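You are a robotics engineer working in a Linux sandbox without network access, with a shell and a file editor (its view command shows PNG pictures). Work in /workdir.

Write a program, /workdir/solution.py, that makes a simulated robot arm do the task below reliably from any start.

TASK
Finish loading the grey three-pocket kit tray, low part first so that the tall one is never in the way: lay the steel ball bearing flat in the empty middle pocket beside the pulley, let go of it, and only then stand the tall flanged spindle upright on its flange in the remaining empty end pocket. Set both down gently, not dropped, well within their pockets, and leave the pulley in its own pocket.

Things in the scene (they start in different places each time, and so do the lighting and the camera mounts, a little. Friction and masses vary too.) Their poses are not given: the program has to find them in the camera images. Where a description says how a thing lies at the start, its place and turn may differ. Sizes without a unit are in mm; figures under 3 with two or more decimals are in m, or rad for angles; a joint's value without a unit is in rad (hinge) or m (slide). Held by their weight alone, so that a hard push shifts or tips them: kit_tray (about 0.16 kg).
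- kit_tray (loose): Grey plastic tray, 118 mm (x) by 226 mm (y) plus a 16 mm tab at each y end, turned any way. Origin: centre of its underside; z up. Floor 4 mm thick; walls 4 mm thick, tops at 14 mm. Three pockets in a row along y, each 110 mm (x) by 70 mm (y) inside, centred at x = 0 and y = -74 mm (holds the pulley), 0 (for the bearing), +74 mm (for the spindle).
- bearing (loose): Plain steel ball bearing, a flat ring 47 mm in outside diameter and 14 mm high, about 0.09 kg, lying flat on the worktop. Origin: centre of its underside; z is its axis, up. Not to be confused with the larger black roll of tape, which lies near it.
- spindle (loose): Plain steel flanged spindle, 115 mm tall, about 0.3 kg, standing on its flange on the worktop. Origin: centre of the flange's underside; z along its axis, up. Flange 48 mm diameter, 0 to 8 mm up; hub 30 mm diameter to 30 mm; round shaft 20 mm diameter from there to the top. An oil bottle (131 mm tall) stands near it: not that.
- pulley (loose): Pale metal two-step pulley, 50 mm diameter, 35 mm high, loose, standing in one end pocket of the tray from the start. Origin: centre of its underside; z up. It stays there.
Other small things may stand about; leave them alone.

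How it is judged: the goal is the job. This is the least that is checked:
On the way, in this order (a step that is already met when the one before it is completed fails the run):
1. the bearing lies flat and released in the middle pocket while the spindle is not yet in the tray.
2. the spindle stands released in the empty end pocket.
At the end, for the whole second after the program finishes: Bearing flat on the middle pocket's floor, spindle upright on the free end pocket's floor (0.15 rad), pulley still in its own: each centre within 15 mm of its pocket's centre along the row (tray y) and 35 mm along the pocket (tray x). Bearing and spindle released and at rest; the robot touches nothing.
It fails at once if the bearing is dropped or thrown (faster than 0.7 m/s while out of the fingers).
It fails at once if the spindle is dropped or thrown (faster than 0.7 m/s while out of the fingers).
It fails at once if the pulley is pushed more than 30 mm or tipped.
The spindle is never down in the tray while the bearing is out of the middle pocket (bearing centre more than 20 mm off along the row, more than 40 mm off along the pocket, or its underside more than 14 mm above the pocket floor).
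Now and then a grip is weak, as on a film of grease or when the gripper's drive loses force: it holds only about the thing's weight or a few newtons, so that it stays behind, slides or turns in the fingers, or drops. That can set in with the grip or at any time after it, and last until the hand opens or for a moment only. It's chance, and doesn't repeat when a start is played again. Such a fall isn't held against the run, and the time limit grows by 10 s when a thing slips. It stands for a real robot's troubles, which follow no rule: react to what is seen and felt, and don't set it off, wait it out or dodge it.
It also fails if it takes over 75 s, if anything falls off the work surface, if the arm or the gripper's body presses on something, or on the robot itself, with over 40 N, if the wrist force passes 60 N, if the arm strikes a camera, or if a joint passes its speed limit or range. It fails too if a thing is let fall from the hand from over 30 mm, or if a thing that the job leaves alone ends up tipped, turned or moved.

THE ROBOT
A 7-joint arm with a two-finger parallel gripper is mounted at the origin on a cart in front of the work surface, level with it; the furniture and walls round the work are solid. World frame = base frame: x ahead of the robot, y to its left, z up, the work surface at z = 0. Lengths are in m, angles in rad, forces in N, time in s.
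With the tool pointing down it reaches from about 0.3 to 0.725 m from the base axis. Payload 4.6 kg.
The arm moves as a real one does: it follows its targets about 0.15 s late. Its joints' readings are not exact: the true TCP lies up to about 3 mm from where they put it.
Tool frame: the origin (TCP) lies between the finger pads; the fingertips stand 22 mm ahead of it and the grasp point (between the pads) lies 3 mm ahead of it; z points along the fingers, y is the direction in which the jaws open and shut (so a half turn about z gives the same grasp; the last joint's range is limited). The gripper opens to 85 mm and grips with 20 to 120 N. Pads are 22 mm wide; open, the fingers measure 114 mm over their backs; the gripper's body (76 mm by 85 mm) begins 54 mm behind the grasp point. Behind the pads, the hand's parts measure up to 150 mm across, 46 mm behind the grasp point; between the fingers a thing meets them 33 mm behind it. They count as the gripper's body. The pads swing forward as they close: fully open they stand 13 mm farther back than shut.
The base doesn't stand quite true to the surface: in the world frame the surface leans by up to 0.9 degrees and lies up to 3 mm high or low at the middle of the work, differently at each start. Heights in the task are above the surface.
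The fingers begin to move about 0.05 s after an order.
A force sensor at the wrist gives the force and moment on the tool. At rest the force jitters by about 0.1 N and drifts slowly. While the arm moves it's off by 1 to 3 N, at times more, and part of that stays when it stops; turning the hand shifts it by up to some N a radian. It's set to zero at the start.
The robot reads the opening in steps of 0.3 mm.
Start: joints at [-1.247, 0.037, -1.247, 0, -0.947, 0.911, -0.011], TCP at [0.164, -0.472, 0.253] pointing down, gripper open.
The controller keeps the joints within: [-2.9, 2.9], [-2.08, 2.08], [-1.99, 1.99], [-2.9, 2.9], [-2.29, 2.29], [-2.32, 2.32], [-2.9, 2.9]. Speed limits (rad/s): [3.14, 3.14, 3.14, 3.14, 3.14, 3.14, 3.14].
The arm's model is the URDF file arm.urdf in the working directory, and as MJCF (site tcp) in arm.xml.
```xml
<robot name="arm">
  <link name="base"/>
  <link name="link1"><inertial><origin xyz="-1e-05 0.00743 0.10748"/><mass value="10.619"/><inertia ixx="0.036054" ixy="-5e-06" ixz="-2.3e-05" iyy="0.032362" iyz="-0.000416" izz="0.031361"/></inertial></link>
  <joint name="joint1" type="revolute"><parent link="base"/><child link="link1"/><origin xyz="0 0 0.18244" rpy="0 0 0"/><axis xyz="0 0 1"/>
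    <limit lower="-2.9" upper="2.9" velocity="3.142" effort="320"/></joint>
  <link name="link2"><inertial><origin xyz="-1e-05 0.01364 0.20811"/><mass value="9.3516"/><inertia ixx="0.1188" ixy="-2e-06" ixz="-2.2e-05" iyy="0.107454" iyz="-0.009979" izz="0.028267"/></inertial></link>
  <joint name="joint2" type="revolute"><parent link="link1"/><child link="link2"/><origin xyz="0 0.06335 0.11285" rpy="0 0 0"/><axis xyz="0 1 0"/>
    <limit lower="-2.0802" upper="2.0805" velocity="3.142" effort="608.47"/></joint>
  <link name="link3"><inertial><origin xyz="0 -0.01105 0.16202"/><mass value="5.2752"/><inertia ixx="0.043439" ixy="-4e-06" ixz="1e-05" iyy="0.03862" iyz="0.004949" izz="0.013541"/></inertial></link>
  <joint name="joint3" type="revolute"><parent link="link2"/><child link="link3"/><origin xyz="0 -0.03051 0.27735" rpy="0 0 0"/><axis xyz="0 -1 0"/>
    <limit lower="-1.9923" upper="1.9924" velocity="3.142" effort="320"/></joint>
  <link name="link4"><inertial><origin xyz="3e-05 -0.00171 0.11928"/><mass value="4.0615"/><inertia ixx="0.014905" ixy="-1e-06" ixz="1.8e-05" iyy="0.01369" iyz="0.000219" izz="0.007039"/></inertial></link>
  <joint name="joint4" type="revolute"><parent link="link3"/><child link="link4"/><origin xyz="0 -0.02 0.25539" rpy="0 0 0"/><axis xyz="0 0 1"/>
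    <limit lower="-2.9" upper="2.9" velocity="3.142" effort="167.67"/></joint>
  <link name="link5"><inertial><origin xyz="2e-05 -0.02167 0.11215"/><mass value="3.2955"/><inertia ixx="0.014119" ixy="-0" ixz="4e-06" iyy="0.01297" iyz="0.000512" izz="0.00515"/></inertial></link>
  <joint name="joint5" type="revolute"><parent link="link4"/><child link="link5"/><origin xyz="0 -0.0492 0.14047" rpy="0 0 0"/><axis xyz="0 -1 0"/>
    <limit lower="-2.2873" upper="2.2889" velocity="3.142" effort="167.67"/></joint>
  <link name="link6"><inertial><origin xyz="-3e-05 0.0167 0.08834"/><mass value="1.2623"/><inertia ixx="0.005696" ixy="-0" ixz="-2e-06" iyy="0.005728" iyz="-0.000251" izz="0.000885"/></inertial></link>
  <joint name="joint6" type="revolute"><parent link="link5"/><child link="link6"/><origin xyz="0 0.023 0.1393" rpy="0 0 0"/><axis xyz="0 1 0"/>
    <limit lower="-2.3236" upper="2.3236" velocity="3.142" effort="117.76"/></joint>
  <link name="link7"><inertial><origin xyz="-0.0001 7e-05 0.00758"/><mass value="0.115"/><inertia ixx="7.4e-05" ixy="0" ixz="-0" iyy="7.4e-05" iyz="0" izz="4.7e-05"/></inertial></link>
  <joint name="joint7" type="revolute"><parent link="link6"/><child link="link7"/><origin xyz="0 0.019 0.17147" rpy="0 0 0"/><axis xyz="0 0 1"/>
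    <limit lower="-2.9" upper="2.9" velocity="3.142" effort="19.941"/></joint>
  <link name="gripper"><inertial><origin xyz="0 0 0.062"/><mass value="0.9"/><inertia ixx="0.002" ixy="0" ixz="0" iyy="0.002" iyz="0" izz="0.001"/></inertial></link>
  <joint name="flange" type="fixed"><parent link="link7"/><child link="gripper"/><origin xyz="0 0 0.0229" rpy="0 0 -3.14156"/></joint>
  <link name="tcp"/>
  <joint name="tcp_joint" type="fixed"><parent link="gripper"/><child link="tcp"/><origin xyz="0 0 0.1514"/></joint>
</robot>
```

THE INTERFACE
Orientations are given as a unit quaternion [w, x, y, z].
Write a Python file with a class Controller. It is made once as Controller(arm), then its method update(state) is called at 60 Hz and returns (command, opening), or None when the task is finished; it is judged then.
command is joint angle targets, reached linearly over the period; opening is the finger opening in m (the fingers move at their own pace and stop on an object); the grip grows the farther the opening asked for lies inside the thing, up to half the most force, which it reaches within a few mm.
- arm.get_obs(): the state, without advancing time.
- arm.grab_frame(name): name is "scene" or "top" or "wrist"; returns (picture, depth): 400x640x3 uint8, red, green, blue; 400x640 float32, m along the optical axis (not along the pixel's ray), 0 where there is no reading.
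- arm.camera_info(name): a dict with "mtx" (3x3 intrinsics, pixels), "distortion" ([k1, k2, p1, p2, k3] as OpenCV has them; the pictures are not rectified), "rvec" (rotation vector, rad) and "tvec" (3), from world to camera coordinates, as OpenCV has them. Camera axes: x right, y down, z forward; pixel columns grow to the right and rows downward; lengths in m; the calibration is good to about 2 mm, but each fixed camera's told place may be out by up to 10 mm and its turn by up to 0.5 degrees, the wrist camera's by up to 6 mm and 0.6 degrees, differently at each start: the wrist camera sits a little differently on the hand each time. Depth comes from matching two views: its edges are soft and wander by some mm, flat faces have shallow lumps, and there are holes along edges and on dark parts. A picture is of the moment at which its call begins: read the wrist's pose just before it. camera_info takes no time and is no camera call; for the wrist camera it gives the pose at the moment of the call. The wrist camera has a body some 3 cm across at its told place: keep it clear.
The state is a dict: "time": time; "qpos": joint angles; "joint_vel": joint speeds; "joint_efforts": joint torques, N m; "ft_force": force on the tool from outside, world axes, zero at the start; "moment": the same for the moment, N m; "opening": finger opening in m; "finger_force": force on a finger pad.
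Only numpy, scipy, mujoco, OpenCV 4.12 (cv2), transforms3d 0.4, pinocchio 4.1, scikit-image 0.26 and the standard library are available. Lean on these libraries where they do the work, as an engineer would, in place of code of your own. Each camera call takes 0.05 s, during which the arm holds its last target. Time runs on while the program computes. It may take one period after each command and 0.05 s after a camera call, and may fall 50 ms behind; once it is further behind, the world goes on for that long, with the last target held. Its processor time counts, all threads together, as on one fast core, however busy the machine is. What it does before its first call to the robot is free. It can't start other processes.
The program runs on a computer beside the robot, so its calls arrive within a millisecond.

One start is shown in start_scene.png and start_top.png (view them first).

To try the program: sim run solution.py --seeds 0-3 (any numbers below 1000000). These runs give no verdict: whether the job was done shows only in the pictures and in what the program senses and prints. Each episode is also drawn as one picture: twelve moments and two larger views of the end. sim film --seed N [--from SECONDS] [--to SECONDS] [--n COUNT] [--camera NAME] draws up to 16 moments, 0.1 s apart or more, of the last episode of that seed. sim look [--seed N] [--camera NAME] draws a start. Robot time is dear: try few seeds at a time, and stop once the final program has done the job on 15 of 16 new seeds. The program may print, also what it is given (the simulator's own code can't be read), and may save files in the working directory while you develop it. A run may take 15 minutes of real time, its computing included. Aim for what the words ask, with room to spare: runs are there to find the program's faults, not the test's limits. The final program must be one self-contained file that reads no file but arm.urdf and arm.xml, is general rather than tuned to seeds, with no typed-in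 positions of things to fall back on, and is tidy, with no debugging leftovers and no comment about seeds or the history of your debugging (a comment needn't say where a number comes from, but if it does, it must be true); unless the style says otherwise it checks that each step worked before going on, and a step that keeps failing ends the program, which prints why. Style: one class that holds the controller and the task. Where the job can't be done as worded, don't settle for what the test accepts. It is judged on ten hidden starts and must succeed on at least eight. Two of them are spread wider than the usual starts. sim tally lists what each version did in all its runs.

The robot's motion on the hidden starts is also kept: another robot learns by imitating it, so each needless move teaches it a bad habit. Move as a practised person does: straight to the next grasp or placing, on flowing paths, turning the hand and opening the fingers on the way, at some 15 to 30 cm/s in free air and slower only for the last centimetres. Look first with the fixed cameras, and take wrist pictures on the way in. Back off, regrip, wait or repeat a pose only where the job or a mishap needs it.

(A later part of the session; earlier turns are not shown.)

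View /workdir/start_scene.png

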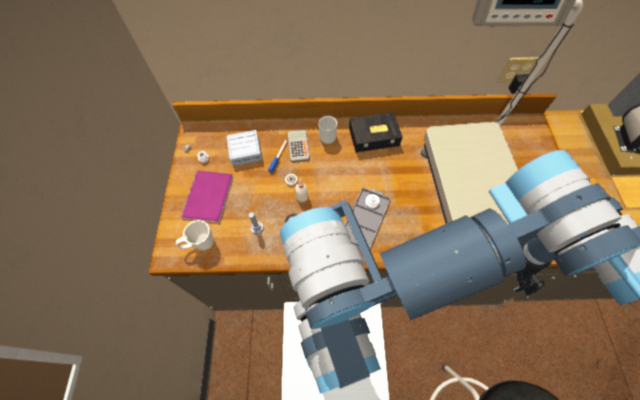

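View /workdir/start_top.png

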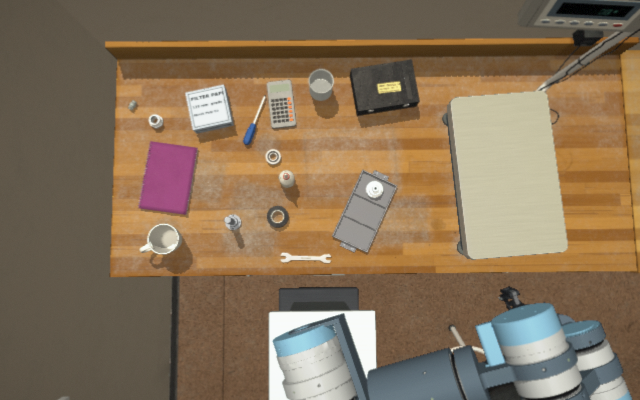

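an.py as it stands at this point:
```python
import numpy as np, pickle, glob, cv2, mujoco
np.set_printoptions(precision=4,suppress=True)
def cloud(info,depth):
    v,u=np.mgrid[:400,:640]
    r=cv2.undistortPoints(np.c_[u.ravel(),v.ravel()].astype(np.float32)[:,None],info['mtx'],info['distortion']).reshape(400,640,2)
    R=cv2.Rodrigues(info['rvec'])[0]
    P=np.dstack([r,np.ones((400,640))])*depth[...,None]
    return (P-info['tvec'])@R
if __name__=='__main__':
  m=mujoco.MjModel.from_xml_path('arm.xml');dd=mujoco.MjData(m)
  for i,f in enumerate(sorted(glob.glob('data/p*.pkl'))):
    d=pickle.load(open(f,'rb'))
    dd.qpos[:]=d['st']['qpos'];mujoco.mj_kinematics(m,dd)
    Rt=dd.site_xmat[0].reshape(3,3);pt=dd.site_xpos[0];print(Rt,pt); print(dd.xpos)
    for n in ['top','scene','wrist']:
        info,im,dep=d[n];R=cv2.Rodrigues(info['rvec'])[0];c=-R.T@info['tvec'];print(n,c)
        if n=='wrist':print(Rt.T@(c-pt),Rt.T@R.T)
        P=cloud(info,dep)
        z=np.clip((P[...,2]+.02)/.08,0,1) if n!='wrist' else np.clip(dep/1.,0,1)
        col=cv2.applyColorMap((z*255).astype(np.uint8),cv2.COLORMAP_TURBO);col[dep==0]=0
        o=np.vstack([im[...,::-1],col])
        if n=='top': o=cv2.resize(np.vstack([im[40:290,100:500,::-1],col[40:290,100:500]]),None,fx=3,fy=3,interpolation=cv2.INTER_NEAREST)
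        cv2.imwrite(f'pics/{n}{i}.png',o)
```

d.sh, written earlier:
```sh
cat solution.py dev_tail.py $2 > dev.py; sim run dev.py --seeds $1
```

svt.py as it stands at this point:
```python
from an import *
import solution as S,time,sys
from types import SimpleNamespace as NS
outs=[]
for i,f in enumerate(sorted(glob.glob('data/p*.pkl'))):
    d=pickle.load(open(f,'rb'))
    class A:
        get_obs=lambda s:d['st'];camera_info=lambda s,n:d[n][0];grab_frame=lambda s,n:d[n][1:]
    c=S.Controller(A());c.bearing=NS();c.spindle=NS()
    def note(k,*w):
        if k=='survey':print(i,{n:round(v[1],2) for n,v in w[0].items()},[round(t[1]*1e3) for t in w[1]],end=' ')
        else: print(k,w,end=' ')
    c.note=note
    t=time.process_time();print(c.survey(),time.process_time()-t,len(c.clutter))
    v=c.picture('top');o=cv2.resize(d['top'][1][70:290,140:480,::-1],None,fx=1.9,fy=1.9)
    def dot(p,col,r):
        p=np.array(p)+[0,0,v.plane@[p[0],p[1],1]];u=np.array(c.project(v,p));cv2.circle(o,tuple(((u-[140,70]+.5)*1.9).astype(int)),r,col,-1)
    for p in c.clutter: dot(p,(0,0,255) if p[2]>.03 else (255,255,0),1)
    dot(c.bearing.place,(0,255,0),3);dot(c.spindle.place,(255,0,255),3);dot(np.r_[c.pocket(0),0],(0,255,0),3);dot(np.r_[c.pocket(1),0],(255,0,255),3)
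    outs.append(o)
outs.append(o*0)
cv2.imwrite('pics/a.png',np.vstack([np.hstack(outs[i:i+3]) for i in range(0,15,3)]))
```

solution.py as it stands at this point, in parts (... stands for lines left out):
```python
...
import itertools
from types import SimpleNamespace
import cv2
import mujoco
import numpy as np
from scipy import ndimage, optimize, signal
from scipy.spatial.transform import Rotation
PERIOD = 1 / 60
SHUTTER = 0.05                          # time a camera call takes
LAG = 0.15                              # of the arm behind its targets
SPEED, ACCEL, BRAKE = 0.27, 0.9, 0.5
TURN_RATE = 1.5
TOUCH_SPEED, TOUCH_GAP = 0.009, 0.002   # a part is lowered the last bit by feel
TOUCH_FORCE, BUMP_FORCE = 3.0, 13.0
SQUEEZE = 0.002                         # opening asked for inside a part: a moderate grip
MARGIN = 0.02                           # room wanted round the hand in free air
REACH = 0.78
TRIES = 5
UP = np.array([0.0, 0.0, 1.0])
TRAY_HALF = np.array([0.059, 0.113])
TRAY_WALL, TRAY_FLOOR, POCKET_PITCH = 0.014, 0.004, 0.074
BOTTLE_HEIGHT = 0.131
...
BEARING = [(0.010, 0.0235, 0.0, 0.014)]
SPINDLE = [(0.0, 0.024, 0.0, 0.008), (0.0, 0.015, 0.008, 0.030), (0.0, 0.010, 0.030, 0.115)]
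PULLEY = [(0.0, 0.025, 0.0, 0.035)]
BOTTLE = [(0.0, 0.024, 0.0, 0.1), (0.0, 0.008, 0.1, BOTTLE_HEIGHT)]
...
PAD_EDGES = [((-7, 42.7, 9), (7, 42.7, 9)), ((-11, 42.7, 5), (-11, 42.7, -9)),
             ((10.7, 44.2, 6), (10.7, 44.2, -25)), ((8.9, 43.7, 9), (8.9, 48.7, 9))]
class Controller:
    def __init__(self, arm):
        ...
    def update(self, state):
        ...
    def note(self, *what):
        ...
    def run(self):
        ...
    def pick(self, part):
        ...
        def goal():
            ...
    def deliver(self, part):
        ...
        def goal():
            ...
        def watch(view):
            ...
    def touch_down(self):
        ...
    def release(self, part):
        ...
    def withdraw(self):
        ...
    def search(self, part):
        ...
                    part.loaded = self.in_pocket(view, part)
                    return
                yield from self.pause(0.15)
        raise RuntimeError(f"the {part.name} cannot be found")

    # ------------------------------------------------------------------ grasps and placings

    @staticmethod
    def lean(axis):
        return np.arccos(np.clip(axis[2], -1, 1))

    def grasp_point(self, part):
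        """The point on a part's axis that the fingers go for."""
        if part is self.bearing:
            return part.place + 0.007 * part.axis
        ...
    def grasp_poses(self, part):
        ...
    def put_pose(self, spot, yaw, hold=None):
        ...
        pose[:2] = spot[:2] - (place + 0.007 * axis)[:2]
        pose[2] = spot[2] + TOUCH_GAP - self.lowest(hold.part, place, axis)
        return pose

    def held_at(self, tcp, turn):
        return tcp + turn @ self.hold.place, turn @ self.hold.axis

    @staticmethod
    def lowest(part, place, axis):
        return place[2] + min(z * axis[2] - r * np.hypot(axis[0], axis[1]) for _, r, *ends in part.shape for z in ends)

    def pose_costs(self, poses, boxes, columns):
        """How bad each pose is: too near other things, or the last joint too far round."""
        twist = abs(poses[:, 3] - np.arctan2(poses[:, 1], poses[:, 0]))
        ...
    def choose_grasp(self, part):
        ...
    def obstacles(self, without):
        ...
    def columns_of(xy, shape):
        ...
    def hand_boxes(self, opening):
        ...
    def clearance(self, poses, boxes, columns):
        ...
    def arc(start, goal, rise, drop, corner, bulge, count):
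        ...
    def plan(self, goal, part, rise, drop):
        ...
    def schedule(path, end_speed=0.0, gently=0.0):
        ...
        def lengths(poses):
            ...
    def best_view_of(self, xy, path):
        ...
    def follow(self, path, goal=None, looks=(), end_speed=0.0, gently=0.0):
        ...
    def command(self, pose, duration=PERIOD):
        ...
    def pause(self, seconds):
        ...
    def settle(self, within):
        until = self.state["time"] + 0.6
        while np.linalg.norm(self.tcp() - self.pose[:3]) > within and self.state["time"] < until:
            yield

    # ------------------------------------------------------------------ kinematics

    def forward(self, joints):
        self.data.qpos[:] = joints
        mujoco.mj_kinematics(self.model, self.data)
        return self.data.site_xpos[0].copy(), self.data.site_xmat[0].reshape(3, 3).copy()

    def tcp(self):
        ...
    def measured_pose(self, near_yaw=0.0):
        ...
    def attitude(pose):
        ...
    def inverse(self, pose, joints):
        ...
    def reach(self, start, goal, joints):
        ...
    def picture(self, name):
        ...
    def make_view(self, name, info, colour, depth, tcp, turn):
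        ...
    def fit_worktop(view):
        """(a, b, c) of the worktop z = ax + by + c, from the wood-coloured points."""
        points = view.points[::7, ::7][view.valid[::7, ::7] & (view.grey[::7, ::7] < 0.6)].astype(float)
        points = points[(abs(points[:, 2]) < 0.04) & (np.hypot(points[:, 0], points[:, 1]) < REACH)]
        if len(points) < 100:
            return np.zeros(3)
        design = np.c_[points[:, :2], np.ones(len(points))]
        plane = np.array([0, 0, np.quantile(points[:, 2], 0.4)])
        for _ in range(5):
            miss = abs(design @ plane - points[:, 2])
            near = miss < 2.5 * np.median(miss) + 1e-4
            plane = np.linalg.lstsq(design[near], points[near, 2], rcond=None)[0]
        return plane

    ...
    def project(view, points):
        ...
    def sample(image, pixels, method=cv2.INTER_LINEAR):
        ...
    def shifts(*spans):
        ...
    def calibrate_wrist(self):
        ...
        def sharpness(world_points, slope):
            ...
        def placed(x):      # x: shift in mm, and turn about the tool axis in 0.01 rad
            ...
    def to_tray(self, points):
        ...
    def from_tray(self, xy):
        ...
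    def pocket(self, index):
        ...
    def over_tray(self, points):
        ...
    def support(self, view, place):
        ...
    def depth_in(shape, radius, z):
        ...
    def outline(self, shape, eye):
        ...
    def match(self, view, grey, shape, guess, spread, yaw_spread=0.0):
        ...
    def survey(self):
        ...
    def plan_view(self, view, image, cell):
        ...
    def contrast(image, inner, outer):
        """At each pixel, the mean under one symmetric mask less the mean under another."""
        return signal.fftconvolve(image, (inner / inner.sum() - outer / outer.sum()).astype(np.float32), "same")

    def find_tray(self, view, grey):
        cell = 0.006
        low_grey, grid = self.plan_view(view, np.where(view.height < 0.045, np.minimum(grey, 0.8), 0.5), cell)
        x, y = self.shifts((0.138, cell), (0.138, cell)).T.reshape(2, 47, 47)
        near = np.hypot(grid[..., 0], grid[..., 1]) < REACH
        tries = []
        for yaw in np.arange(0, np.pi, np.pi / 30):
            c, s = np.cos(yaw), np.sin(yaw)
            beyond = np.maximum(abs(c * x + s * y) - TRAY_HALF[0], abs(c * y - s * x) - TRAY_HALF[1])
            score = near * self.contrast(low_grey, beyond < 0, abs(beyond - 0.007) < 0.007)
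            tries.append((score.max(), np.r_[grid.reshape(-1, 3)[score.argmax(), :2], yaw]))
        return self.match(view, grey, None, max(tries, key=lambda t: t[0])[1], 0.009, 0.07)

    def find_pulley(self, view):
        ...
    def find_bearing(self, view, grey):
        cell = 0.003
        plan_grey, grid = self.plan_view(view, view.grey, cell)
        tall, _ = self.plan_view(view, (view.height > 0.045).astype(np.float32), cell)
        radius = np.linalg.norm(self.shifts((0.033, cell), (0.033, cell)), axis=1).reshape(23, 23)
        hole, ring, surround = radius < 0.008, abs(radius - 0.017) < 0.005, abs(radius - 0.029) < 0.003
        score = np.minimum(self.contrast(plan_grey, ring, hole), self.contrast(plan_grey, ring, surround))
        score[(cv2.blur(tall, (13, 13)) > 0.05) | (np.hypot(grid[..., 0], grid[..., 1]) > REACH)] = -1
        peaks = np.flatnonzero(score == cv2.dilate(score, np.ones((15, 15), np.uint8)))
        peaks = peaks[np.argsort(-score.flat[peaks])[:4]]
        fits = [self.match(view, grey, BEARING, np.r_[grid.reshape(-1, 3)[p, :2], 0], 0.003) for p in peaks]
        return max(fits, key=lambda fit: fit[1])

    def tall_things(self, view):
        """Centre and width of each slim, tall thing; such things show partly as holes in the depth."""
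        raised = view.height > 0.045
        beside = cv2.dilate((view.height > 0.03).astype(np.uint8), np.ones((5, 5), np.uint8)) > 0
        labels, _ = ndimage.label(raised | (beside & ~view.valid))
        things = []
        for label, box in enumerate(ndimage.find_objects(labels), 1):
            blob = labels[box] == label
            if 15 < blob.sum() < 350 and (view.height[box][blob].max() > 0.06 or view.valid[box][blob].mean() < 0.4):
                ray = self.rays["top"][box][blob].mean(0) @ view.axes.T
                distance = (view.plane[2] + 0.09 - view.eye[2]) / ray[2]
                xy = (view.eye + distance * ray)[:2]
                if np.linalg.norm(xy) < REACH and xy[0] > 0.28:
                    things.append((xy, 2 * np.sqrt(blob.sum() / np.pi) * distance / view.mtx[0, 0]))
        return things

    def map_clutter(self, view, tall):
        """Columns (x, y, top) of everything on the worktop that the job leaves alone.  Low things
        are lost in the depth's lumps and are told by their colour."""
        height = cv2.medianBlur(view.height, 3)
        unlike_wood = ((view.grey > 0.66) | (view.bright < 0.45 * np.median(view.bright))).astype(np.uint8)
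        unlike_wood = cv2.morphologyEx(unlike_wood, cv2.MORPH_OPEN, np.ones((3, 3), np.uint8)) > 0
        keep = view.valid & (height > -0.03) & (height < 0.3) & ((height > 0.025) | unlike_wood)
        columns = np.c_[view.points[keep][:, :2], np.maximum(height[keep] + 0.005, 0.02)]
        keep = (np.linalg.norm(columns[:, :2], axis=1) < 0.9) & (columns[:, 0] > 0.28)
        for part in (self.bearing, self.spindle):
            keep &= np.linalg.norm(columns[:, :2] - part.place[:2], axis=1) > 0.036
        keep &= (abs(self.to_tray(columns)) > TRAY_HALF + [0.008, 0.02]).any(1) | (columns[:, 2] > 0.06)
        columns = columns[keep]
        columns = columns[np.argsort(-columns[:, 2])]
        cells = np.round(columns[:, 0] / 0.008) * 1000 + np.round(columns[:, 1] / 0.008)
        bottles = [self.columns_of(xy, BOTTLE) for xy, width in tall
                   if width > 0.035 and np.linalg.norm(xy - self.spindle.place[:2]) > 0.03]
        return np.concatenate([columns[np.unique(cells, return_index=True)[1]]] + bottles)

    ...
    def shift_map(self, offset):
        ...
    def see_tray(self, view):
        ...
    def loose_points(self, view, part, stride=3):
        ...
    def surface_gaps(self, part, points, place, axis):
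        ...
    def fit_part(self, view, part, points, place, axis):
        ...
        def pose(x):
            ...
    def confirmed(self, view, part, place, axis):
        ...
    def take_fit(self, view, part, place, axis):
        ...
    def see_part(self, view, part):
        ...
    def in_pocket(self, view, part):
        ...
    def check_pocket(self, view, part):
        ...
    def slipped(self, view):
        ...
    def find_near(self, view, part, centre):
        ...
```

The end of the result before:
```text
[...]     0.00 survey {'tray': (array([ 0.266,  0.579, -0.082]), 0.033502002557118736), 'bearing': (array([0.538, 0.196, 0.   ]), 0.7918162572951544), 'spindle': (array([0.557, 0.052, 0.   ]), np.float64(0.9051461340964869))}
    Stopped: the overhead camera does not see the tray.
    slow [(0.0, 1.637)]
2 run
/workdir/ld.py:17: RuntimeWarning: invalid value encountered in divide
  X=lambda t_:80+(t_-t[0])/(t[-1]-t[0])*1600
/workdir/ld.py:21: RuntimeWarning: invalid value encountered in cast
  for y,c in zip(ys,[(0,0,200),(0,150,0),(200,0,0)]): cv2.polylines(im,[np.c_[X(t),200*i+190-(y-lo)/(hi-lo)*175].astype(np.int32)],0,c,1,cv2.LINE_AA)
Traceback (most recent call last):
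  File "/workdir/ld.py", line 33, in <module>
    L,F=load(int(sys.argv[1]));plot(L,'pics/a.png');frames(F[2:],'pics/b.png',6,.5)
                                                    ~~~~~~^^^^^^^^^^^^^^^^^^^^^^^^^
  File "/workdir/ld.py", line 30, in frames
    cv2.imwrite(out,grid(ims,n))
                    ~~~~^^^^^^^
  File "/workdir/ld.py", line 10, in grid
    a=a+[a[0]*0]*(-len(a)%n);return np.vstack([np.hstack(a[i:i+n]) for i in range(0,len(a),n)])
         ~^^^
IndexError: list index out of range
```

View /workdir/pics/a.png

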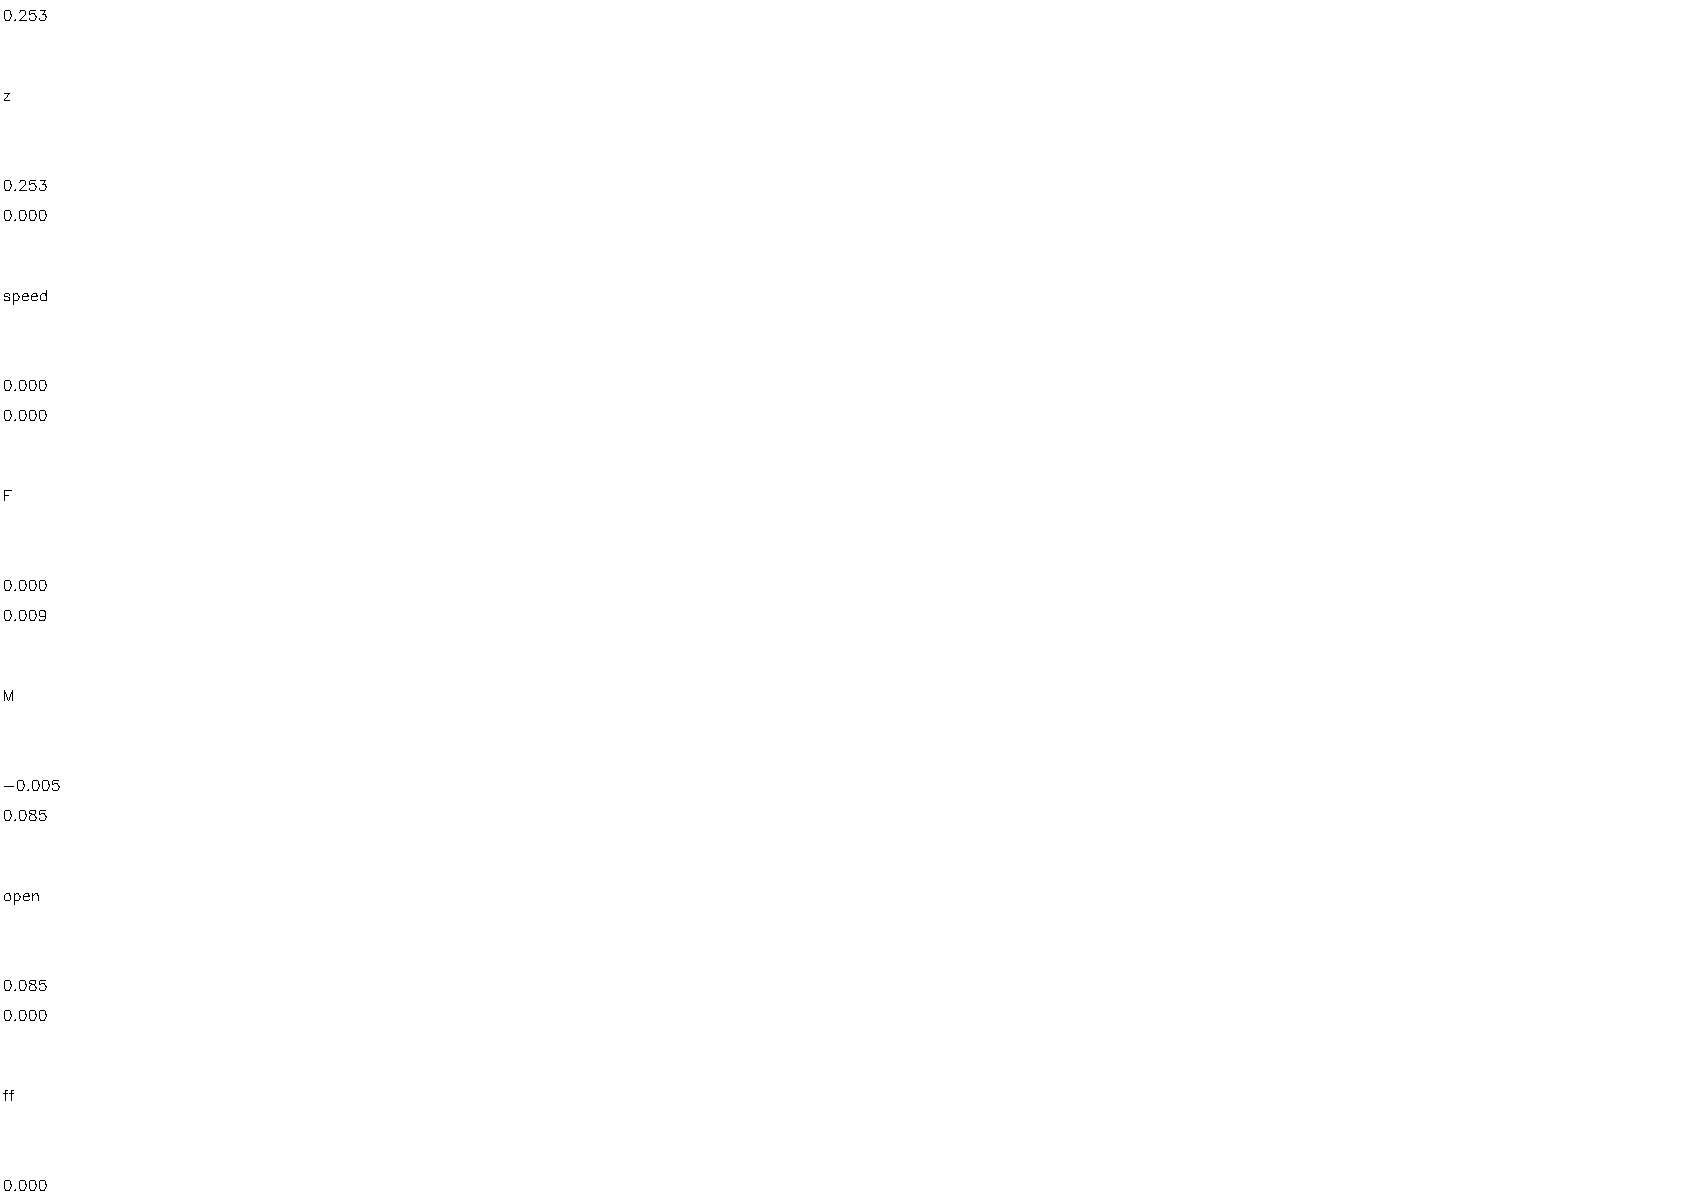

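```bash
cd /workdir; python - <<'E'
s=open('solution.py').read()
s=s.replace('''        return signal.fftconvolve(image, (inner / inner.sum() - outer / outer.sum()).astype(np.float32), "same")''','''        kernel = (inner / inner.sum() - outer / outer.sum()).astype(np.float32)
        return signal.fftconvolve(np.pad(image, len(kernel) // 2, "edge"), kernel, "valid")''')
s=s.replace('''        near = np.hypot(grid[..., 0], grid[..., 1]) < REACH
''','')
s=s.replace("score = near * self.contrast","score = self.in_reach(grid) * self.contrast")
s=s.replace("(np.hypot(grid[..., 0], grid[..., 1]) > REACH)]","~self.in_reach(grid)]")
s=s.replace("if np.linalg.norm(xy) < REACH and xy[0] > 0.28:","if self.in_reach(xy):")
s=s.replace("(np.hypot(points[:, 0], points[:, 1]) < REACH)]","Controller.in_reach(points)]")
s=s.replace("(np.linalg.norm(columns[:, :2], axis=1) < 0.9) & (columns[:, 0] > 0.28)","self.in_reach(columns, beyond=0.12)")
s=s.replace('''    def forward(self''','''    @staticmethod
    def in_reach(points, beyond=0.0):
        """Which points lie ahead of the cart and not too far for the arm."""
        return (points[..., 0] > 0.27) & (np.hypot(points[..., 0], points[..., 1]) < REACH + beyond)

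    def forward(self''')
s=s.replace('''    @staticmethod
    def fit_worktop(view)''','''    def fit_worktop(self, view)''').replace("Controller.in_reach","self.in_reach")
open('solution.py','w').write(s)
E
cat > svt.py <<'E'
from an import *
import solution as S,time,sys
for i,f in enumerate(sorted(glob.glob('data/p*.pkl'))):
    d=pickle.load(open(f,'rb'))
    class A:
        get_obs=lambda s:d['st'];camera_info=lambda s,n:d[n][0];grab_frame=lambda s,n:d[n][1:]
    c=S.Controller(A())
    def note(k,*w):
        if k=='survey':print(i,*[f'{v[0].round(3)} {v[1]:.2f}' for n,v in w[0].items()],end=' ')
        else: print(*w,end=' ')
    c.note=note;t=time.process_time();c.update(d['st']);c.update(d['st']);print(round(time.process_time()-t,2))
E
python svt.py
```

```text
0 [ 0.529 -0.098  0.093] 0.93 [0.58  0.145 0.   ] 0.91 [0.455 0.165 0.   ] 0.87 -2.4900665 [0.    0.03  0.074 0.   ] 0.0188 [0.038 0.038] 0.72
1 [ 0.569 -0.077  2.816] 0.91 [0.58  0.254 0.   ] 0.89 [0.508 0.21  0.   ] 0.84 2.1049519 [0.   0.07 0.08 0.  ] 0.006 [0.038  0.0249] 0.67
2 [ 0.554 -0.279  0.582] 0.89 [0.538 0.196 0.   ] 0.79 [0.557 0.053 0.   ] 0.91 -2.014925 [0.    0.05  0.077 0.   ] 0.0014 [0.038  0.0194] 0.72
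3 [ 0.411 -0.119  0.512] 0.93 [0.487 0.136 0.   ] 0.77 [0.571 0.179 0.   ] 0.94 1.2277699 [0.    0.03  0.069 0.   ] 0.0045 [0.038  0.0225] 0.81
4 [ 0.578 -0.218  1.792] 0.88 [0.515 0.207 0.   ] 0.88 [0.531 0.002 0.   ] 0.93 -1.5307922 [0.    0.03  0.076 0.   ] 0.02 [0.038 0.038] 0.9
5 [ 0.519 -0.097  0.5  ] 0.93 [0.433 0.271 0.   ] 0.90 [0.536 0.266 0.   ] 0.95 -1.4885406 [0.    0.03  0.079 0.   ] 0.0048 [0.038  0.0273] 0.59
6 [ 0.482 -0.125  2.362] 0.92 [ 0.673 -0.002  0.   ] 0.89 [0.527 0.194 0.   ] 0.91 -1.6896687 [0.    0.03  0.069 0.   ] 0.02 [0.038 0.038] 0.58
7 [ 0.513 -0.23   1.419] 0.94 [0.46  0.202 0.   ] 0.82 [0.614 0.171 0.   ] 0.91 -1.9138298 [0.    0.03  0.074 0.   ] 0.0041 [0.038  0.0221] 0.64
8 [ 0.499 -0.122  1.745] 0.91 [0.509 0.195 0.   ] 0.85 [0.612 0.319 0.   ] 0.93 1.1074486 [0.    0.03  0.075 0.   ] 0.0081 [0.038  0.0261] 0.6
9 [ 0.48  -0.158  1.815] 0.92 [0.429 0.262 0.   ] 0.91 [0.41  0.117 0.   ] 0.95 0.8154602 [0.    0.05  0.078 0.   ] 0.002 [0.038 0.038] 0.66
10 [ 0.489 -0.079  0.186] 0.94 [0.481 0.197 0.   ] 0.67 [0.615 0.074 0.   ] 0.94 -2.7323074 [0.    0.03  0.074 0.   ] 0.002 [0.038 0.017] 0.64
11 [ 0.604 -0.278  0.942] 0.88 [0.389 0.216 0.   ] 0.65 [0.566 0.153 0.   ] 0.94 -1.3317776 [0.    0.03  0.072 0.   ] 0.0061 [0.038  0.0241] 0.69
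12 [ 0.628 -0.029  1.117] 0.92 [0.56  0.199 0.   ] 0.94 [0.651 0.155 0.   ] 0.92 -1.8369446 [0.    0.03  0.078 0.   ] 0.0063 [0.038  0.0243] 0.6
13 [ 0.489 -0.119  1.641] 0.91 [0.582 0.34  0.   ] 0.75 [0.528 0.159 0.   ] 0.89 -1.6332493 [0.   0.05 0.08 0.  ] 0.0126 [0.038 0.038] 0.63
```

```bash
cd /workdir; sh d.sh 2-3 ; python ld.py -2
```

View /workdir/pics/a.png

```text
seed 2: ran (12.15 s, 0.45 s of it while the program computed)
  peaks (forces smoothed over 0.04 s; joint_speed as a share of its limit): {'wrist_N': 23.66, 'joint_speed': 0.23}
  printed:
    0.00 survey {'tray': (array([ 0.554, -0.279,  0.582]), 0.8927463955349393), 'bearing': (array([0.538, 0.196, 0.   ]), 0.791461672101702), 'spindle': (array([0.556, 0.053, 0.   ]), 0.9120444714183539)}
    0.00 pulley -2.022768
    0.28 plan [0.    0.05  0.077 0.   ] 0.002 [0.038 0.02 ]
    1.42 tray 0.903 [-8.75  1.25  0.  ] -5.286
    3.07 see bearing 1.0 [-3.834 -2.77  -0.816] [ 0.016 -0.023  1.   ]
    3.30 see bearing 1.0 [ 0.87  -0.725 -0.974] [ 0.003 -0.007  1.   ]
    3.52 see bearing 1.0 [ 0.515 -0.284 -0.971] [-0.002 -0.003  1.   ]
    3.62 see bearing 1.0 [-0.218  0.088 -0.86 ] [ 0.006 -0.004  1.   ]
    4.47 grip 45.724 27.735 [-4.517 -1.314 24.329]
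    4.47 plan [0.04  0.022 0.047 0.12 ] 0.0 [0.024 0.011]
    4.82 held 1.0 [-0.122 -0.137  8.891] [ 0.009  0.002 -1.   ] 1.248
    4.82 tray 0.0 [-15. -15. -40.] -4.945
    Looking for the bearing.
    5.83 tray 0.0 [-15. -15. -40.] -4.924
    5.83 find 1.0 [ 0.527  0.193 -0.001] [-0.004 -0.006  1.   ] [1.   1.   0.48 0.26 0.23 0.08]
    6.03 see bearing 1.0 [ 0.006 -0.079 -0.955] [-0.01  -0.007  1.   ]
    6.09 see bearing 1.0 [ 0.099 -0.132 -0.844] [ 0.    -0.003  1.   ]
    6.16 see bearing 1.0 [-0.046  0.238 -0.805] [-0.002 -0.006  1.   ]
    7.28 grip 45.724 27.897 [-5.809 -0.851 23.891]
    7.28 plan [0.04  0.022 0.047 0.12 ] 0.0 [0.024 0.011]
    7.62 held 1.0 [ 0.068 -0.284  1.072] [ 0.007  0.001 -1.   ] 27.55
    The bearing has slipped out of the fingers.
    Looking for the bearing.
    8.71 tray 0.0 [-15. -15. -40.] -4.999
    8.71 find 1.0 [ 0.527  0.195 -0.001] [-0.    -0.009  1.   ] [1.   1.   0.45 0.29 0.25 0.13]
    8.87 tray 0.0 [-15. -15. -40.] -4.787
    8.87 find 1.0 [ 0.527  0.196 -0.001] [ 0.009 -0.005  1.   ] [1.   1.   0.47 0.31 0.31 0.06]
    9.00 see bearing 1.0 [-0.099 -0.362 -0.827] [ 0.006 -0.009  1.   ]
    9.07 see bearing 1.0 [-0.191  0.002 -0.863] [0.004 0.004 1.   ]
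    9.13 see bearing 1.0 [ 0.232  0.161 -0.861] [-0.009 -0.014  1.   ]
    10.25 grip 45.724 27.915 [-4.568 -1.905 22.616]
    10.25 plan [0.04  0.022 0.047 0.12 ] 0.0 [0.026 0.011]
    10.60 held 1.0 [-0.11  -0.128  1.112] [ 0.012 -0.002 -1.   ] 27.569
    The bearing has slipped out of the fingers.
    Stopped: the bearing is not in its pocket after 5 tries.
    slow [(0.0, 1.252), (1.42, 0.104), (3.07, 0.061), (3.3, 0.075), (3.52, 0.09), (3.62, 0.082), (4.47, 0.097), (4.82, 0.287), (5.83, 0.704), (6.09, 0.052), (6.16, 0.065), (7.28, 0.112), (8.71, 0.655), (8.87, 0.528), (9.13, 0.054), (10.25, 0.09), (10.6, 0.067)]
seed 3: ran (11.87 s, 0.12 s of it while the program computed)
  peaks (forces smoothed over 0.04 s; joint_speed as a share of its limit): {'wrist_N': 24.44, 'joint_speed': 0.23}
  printed:
    0.00 survey {'tray': (array([ 0.411, -0.119,  0.512]), 0.9272984398735894), 'bearing': (array([0.487, 0.136, 0.   ]), 0.7704225905398105), 'spindle': (array([0.571, 0.178, 0.   ]), 0.9435220248457314)}
    0.00 pulley 1.2589893
    0.19 plan [0.    0.03  0.069 0.   ] 0.005 [0.038 0.023]
    2.17 tray 0.811 [ 0.  12.5 -5. ] -5.07
    2.64 see bearing 1.0 [-1.14   0.843 -0.719] [-0.005 -0.013  1.   ]
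    2.86 see bearing 1.0 [ 0.274 -0.902 -1.46 ] [-0.014 -0.016  1.   ]
    3.08 see bearing 1.0 [ 0.045  0.018 -1.178] [-0.017 -0.014  1.   ]
    3.19 see bearing 1.0 [ 0.542 -0.452 -0.937] [-0.01  -0.017  1.   ]
    4.04 grip 45.724 26.957 [-4.715 -1.029 24.243]
    4.04 plan [0.02  0.022 0.027 0.   ] 0.002 [0.023 0.011]
    4.39 held 1.0 [ 0.297 -0.355  1.026] [-0.006  0.024 -1.   ] 26.616
    The bearing has slipped out of the fingers.
    Looking for the bearing.
    5.49 tray 0.59 [ 0.   -2.25 20.  ] -6.746
    5.49 find 1.0 [ 0.484  0.15  -0.004] [-0.024 -0.016  1.   ] [1.   1.   0.62 0.62 0.62 0.22]
    5.64 tray 0.59 [ 0.   -2.25 20.  ] -6.652
    5.64 find 1.0 [ 0.484  0.15  -0.004] [-0.018 -0.018  1.   ] [1.   1.   0.59 0.59 0.59 0.23]
    5.71 see bearing 1.0 [ 0.209  0.291 -0.855] [-0.025 -0.012  1.   ]
    5.78 see bearing 1.0 [ 0.039  0.016 -0.876] [-0.018 -0.006  1.   ]
    5.84 see bearing 1.0 [ 0.155  0.04  -0.845] [-0.014 -0.024  1.   ]
    6.97 grip 45.724 27.078 [-4.329 -1.784 23.557]
    6.97 plan [0.02  0.022 0.027 0.   ] 0.002 [0.024 0.011]
    7.33 held 1.0 [ 0.501 -0.215  1.022] [-0.009  0.012 -1.   ] 26.748
    The bearing has slipped out of the fingers.
    Looking for the bearing.
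    8.43 tray 0.59 [ 0.   -2.25 20.  ] -6.739
    8.43 find 1.0 [ 0.481  0.152 -0.004] [-0.006 -0.021  1.   ] [1.   1.   0.57 0.57 0.57 0.2 ]
    8.59 tray 0.59 [ 0.   -2.25 20.  ] -6.68
    8.59 find 1.0 [ 0.482  0.152 -0.004] [-0.016 -0.003  1.   ] [1.   1.   0.61 0.61 0.61 0.24]
    8.59 plan [0.    0.03  0.007 0.   ] 0.006 [0.029 0.024]
    8.71 see bearing 1.0 [-0.147 -0.175 -0.875] [-0.015 -0.011  1.   ]
    8.78 see bearing 1.0 [ 0.2    0.219 -0.893] [-0.019 -0.015  1.   ]
    8.84 see bearing 1.0 [-0.051  0.091 -0.771] [-0.015 -0.004  1.   ]
    9.97 grip 45.724 27.464 [-4.476 -0.879 24.167]
    9.97 plan [0.02  0.022 0.027 0.   ] 0.002 [0.026 0.011]
    10.32 held 1.0 [ 0.777 -0.183  1.3  ] [-0.006  0.015 -1.   ] 27.166
    The bearing has slipped out of the fingers.
    Stopped: the bearing is not in its pocket after 5 tries.
    slow [(0.0, 0.788), (2.17, 0.059), (2.64, 0.062), (3.08, 0.057), (4.39, 0.064), (5.49, 0.386), (5.64, 0.42), (5.71, 0.077), (5.78, 0.075), (5.84, 0.088), (7.33, 0.058), (8.43, 0.314), (8.59, 0.408), (8.71, 0.052), (8.78, 0.071), (8.84, 0.051), (10.32, 0.057)]
seed 2 drawn, picture: /workdir/pics/film_20_2.png
seed 3 drawn, picture: /workdir/pics/film_20_3.png
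2 run
```

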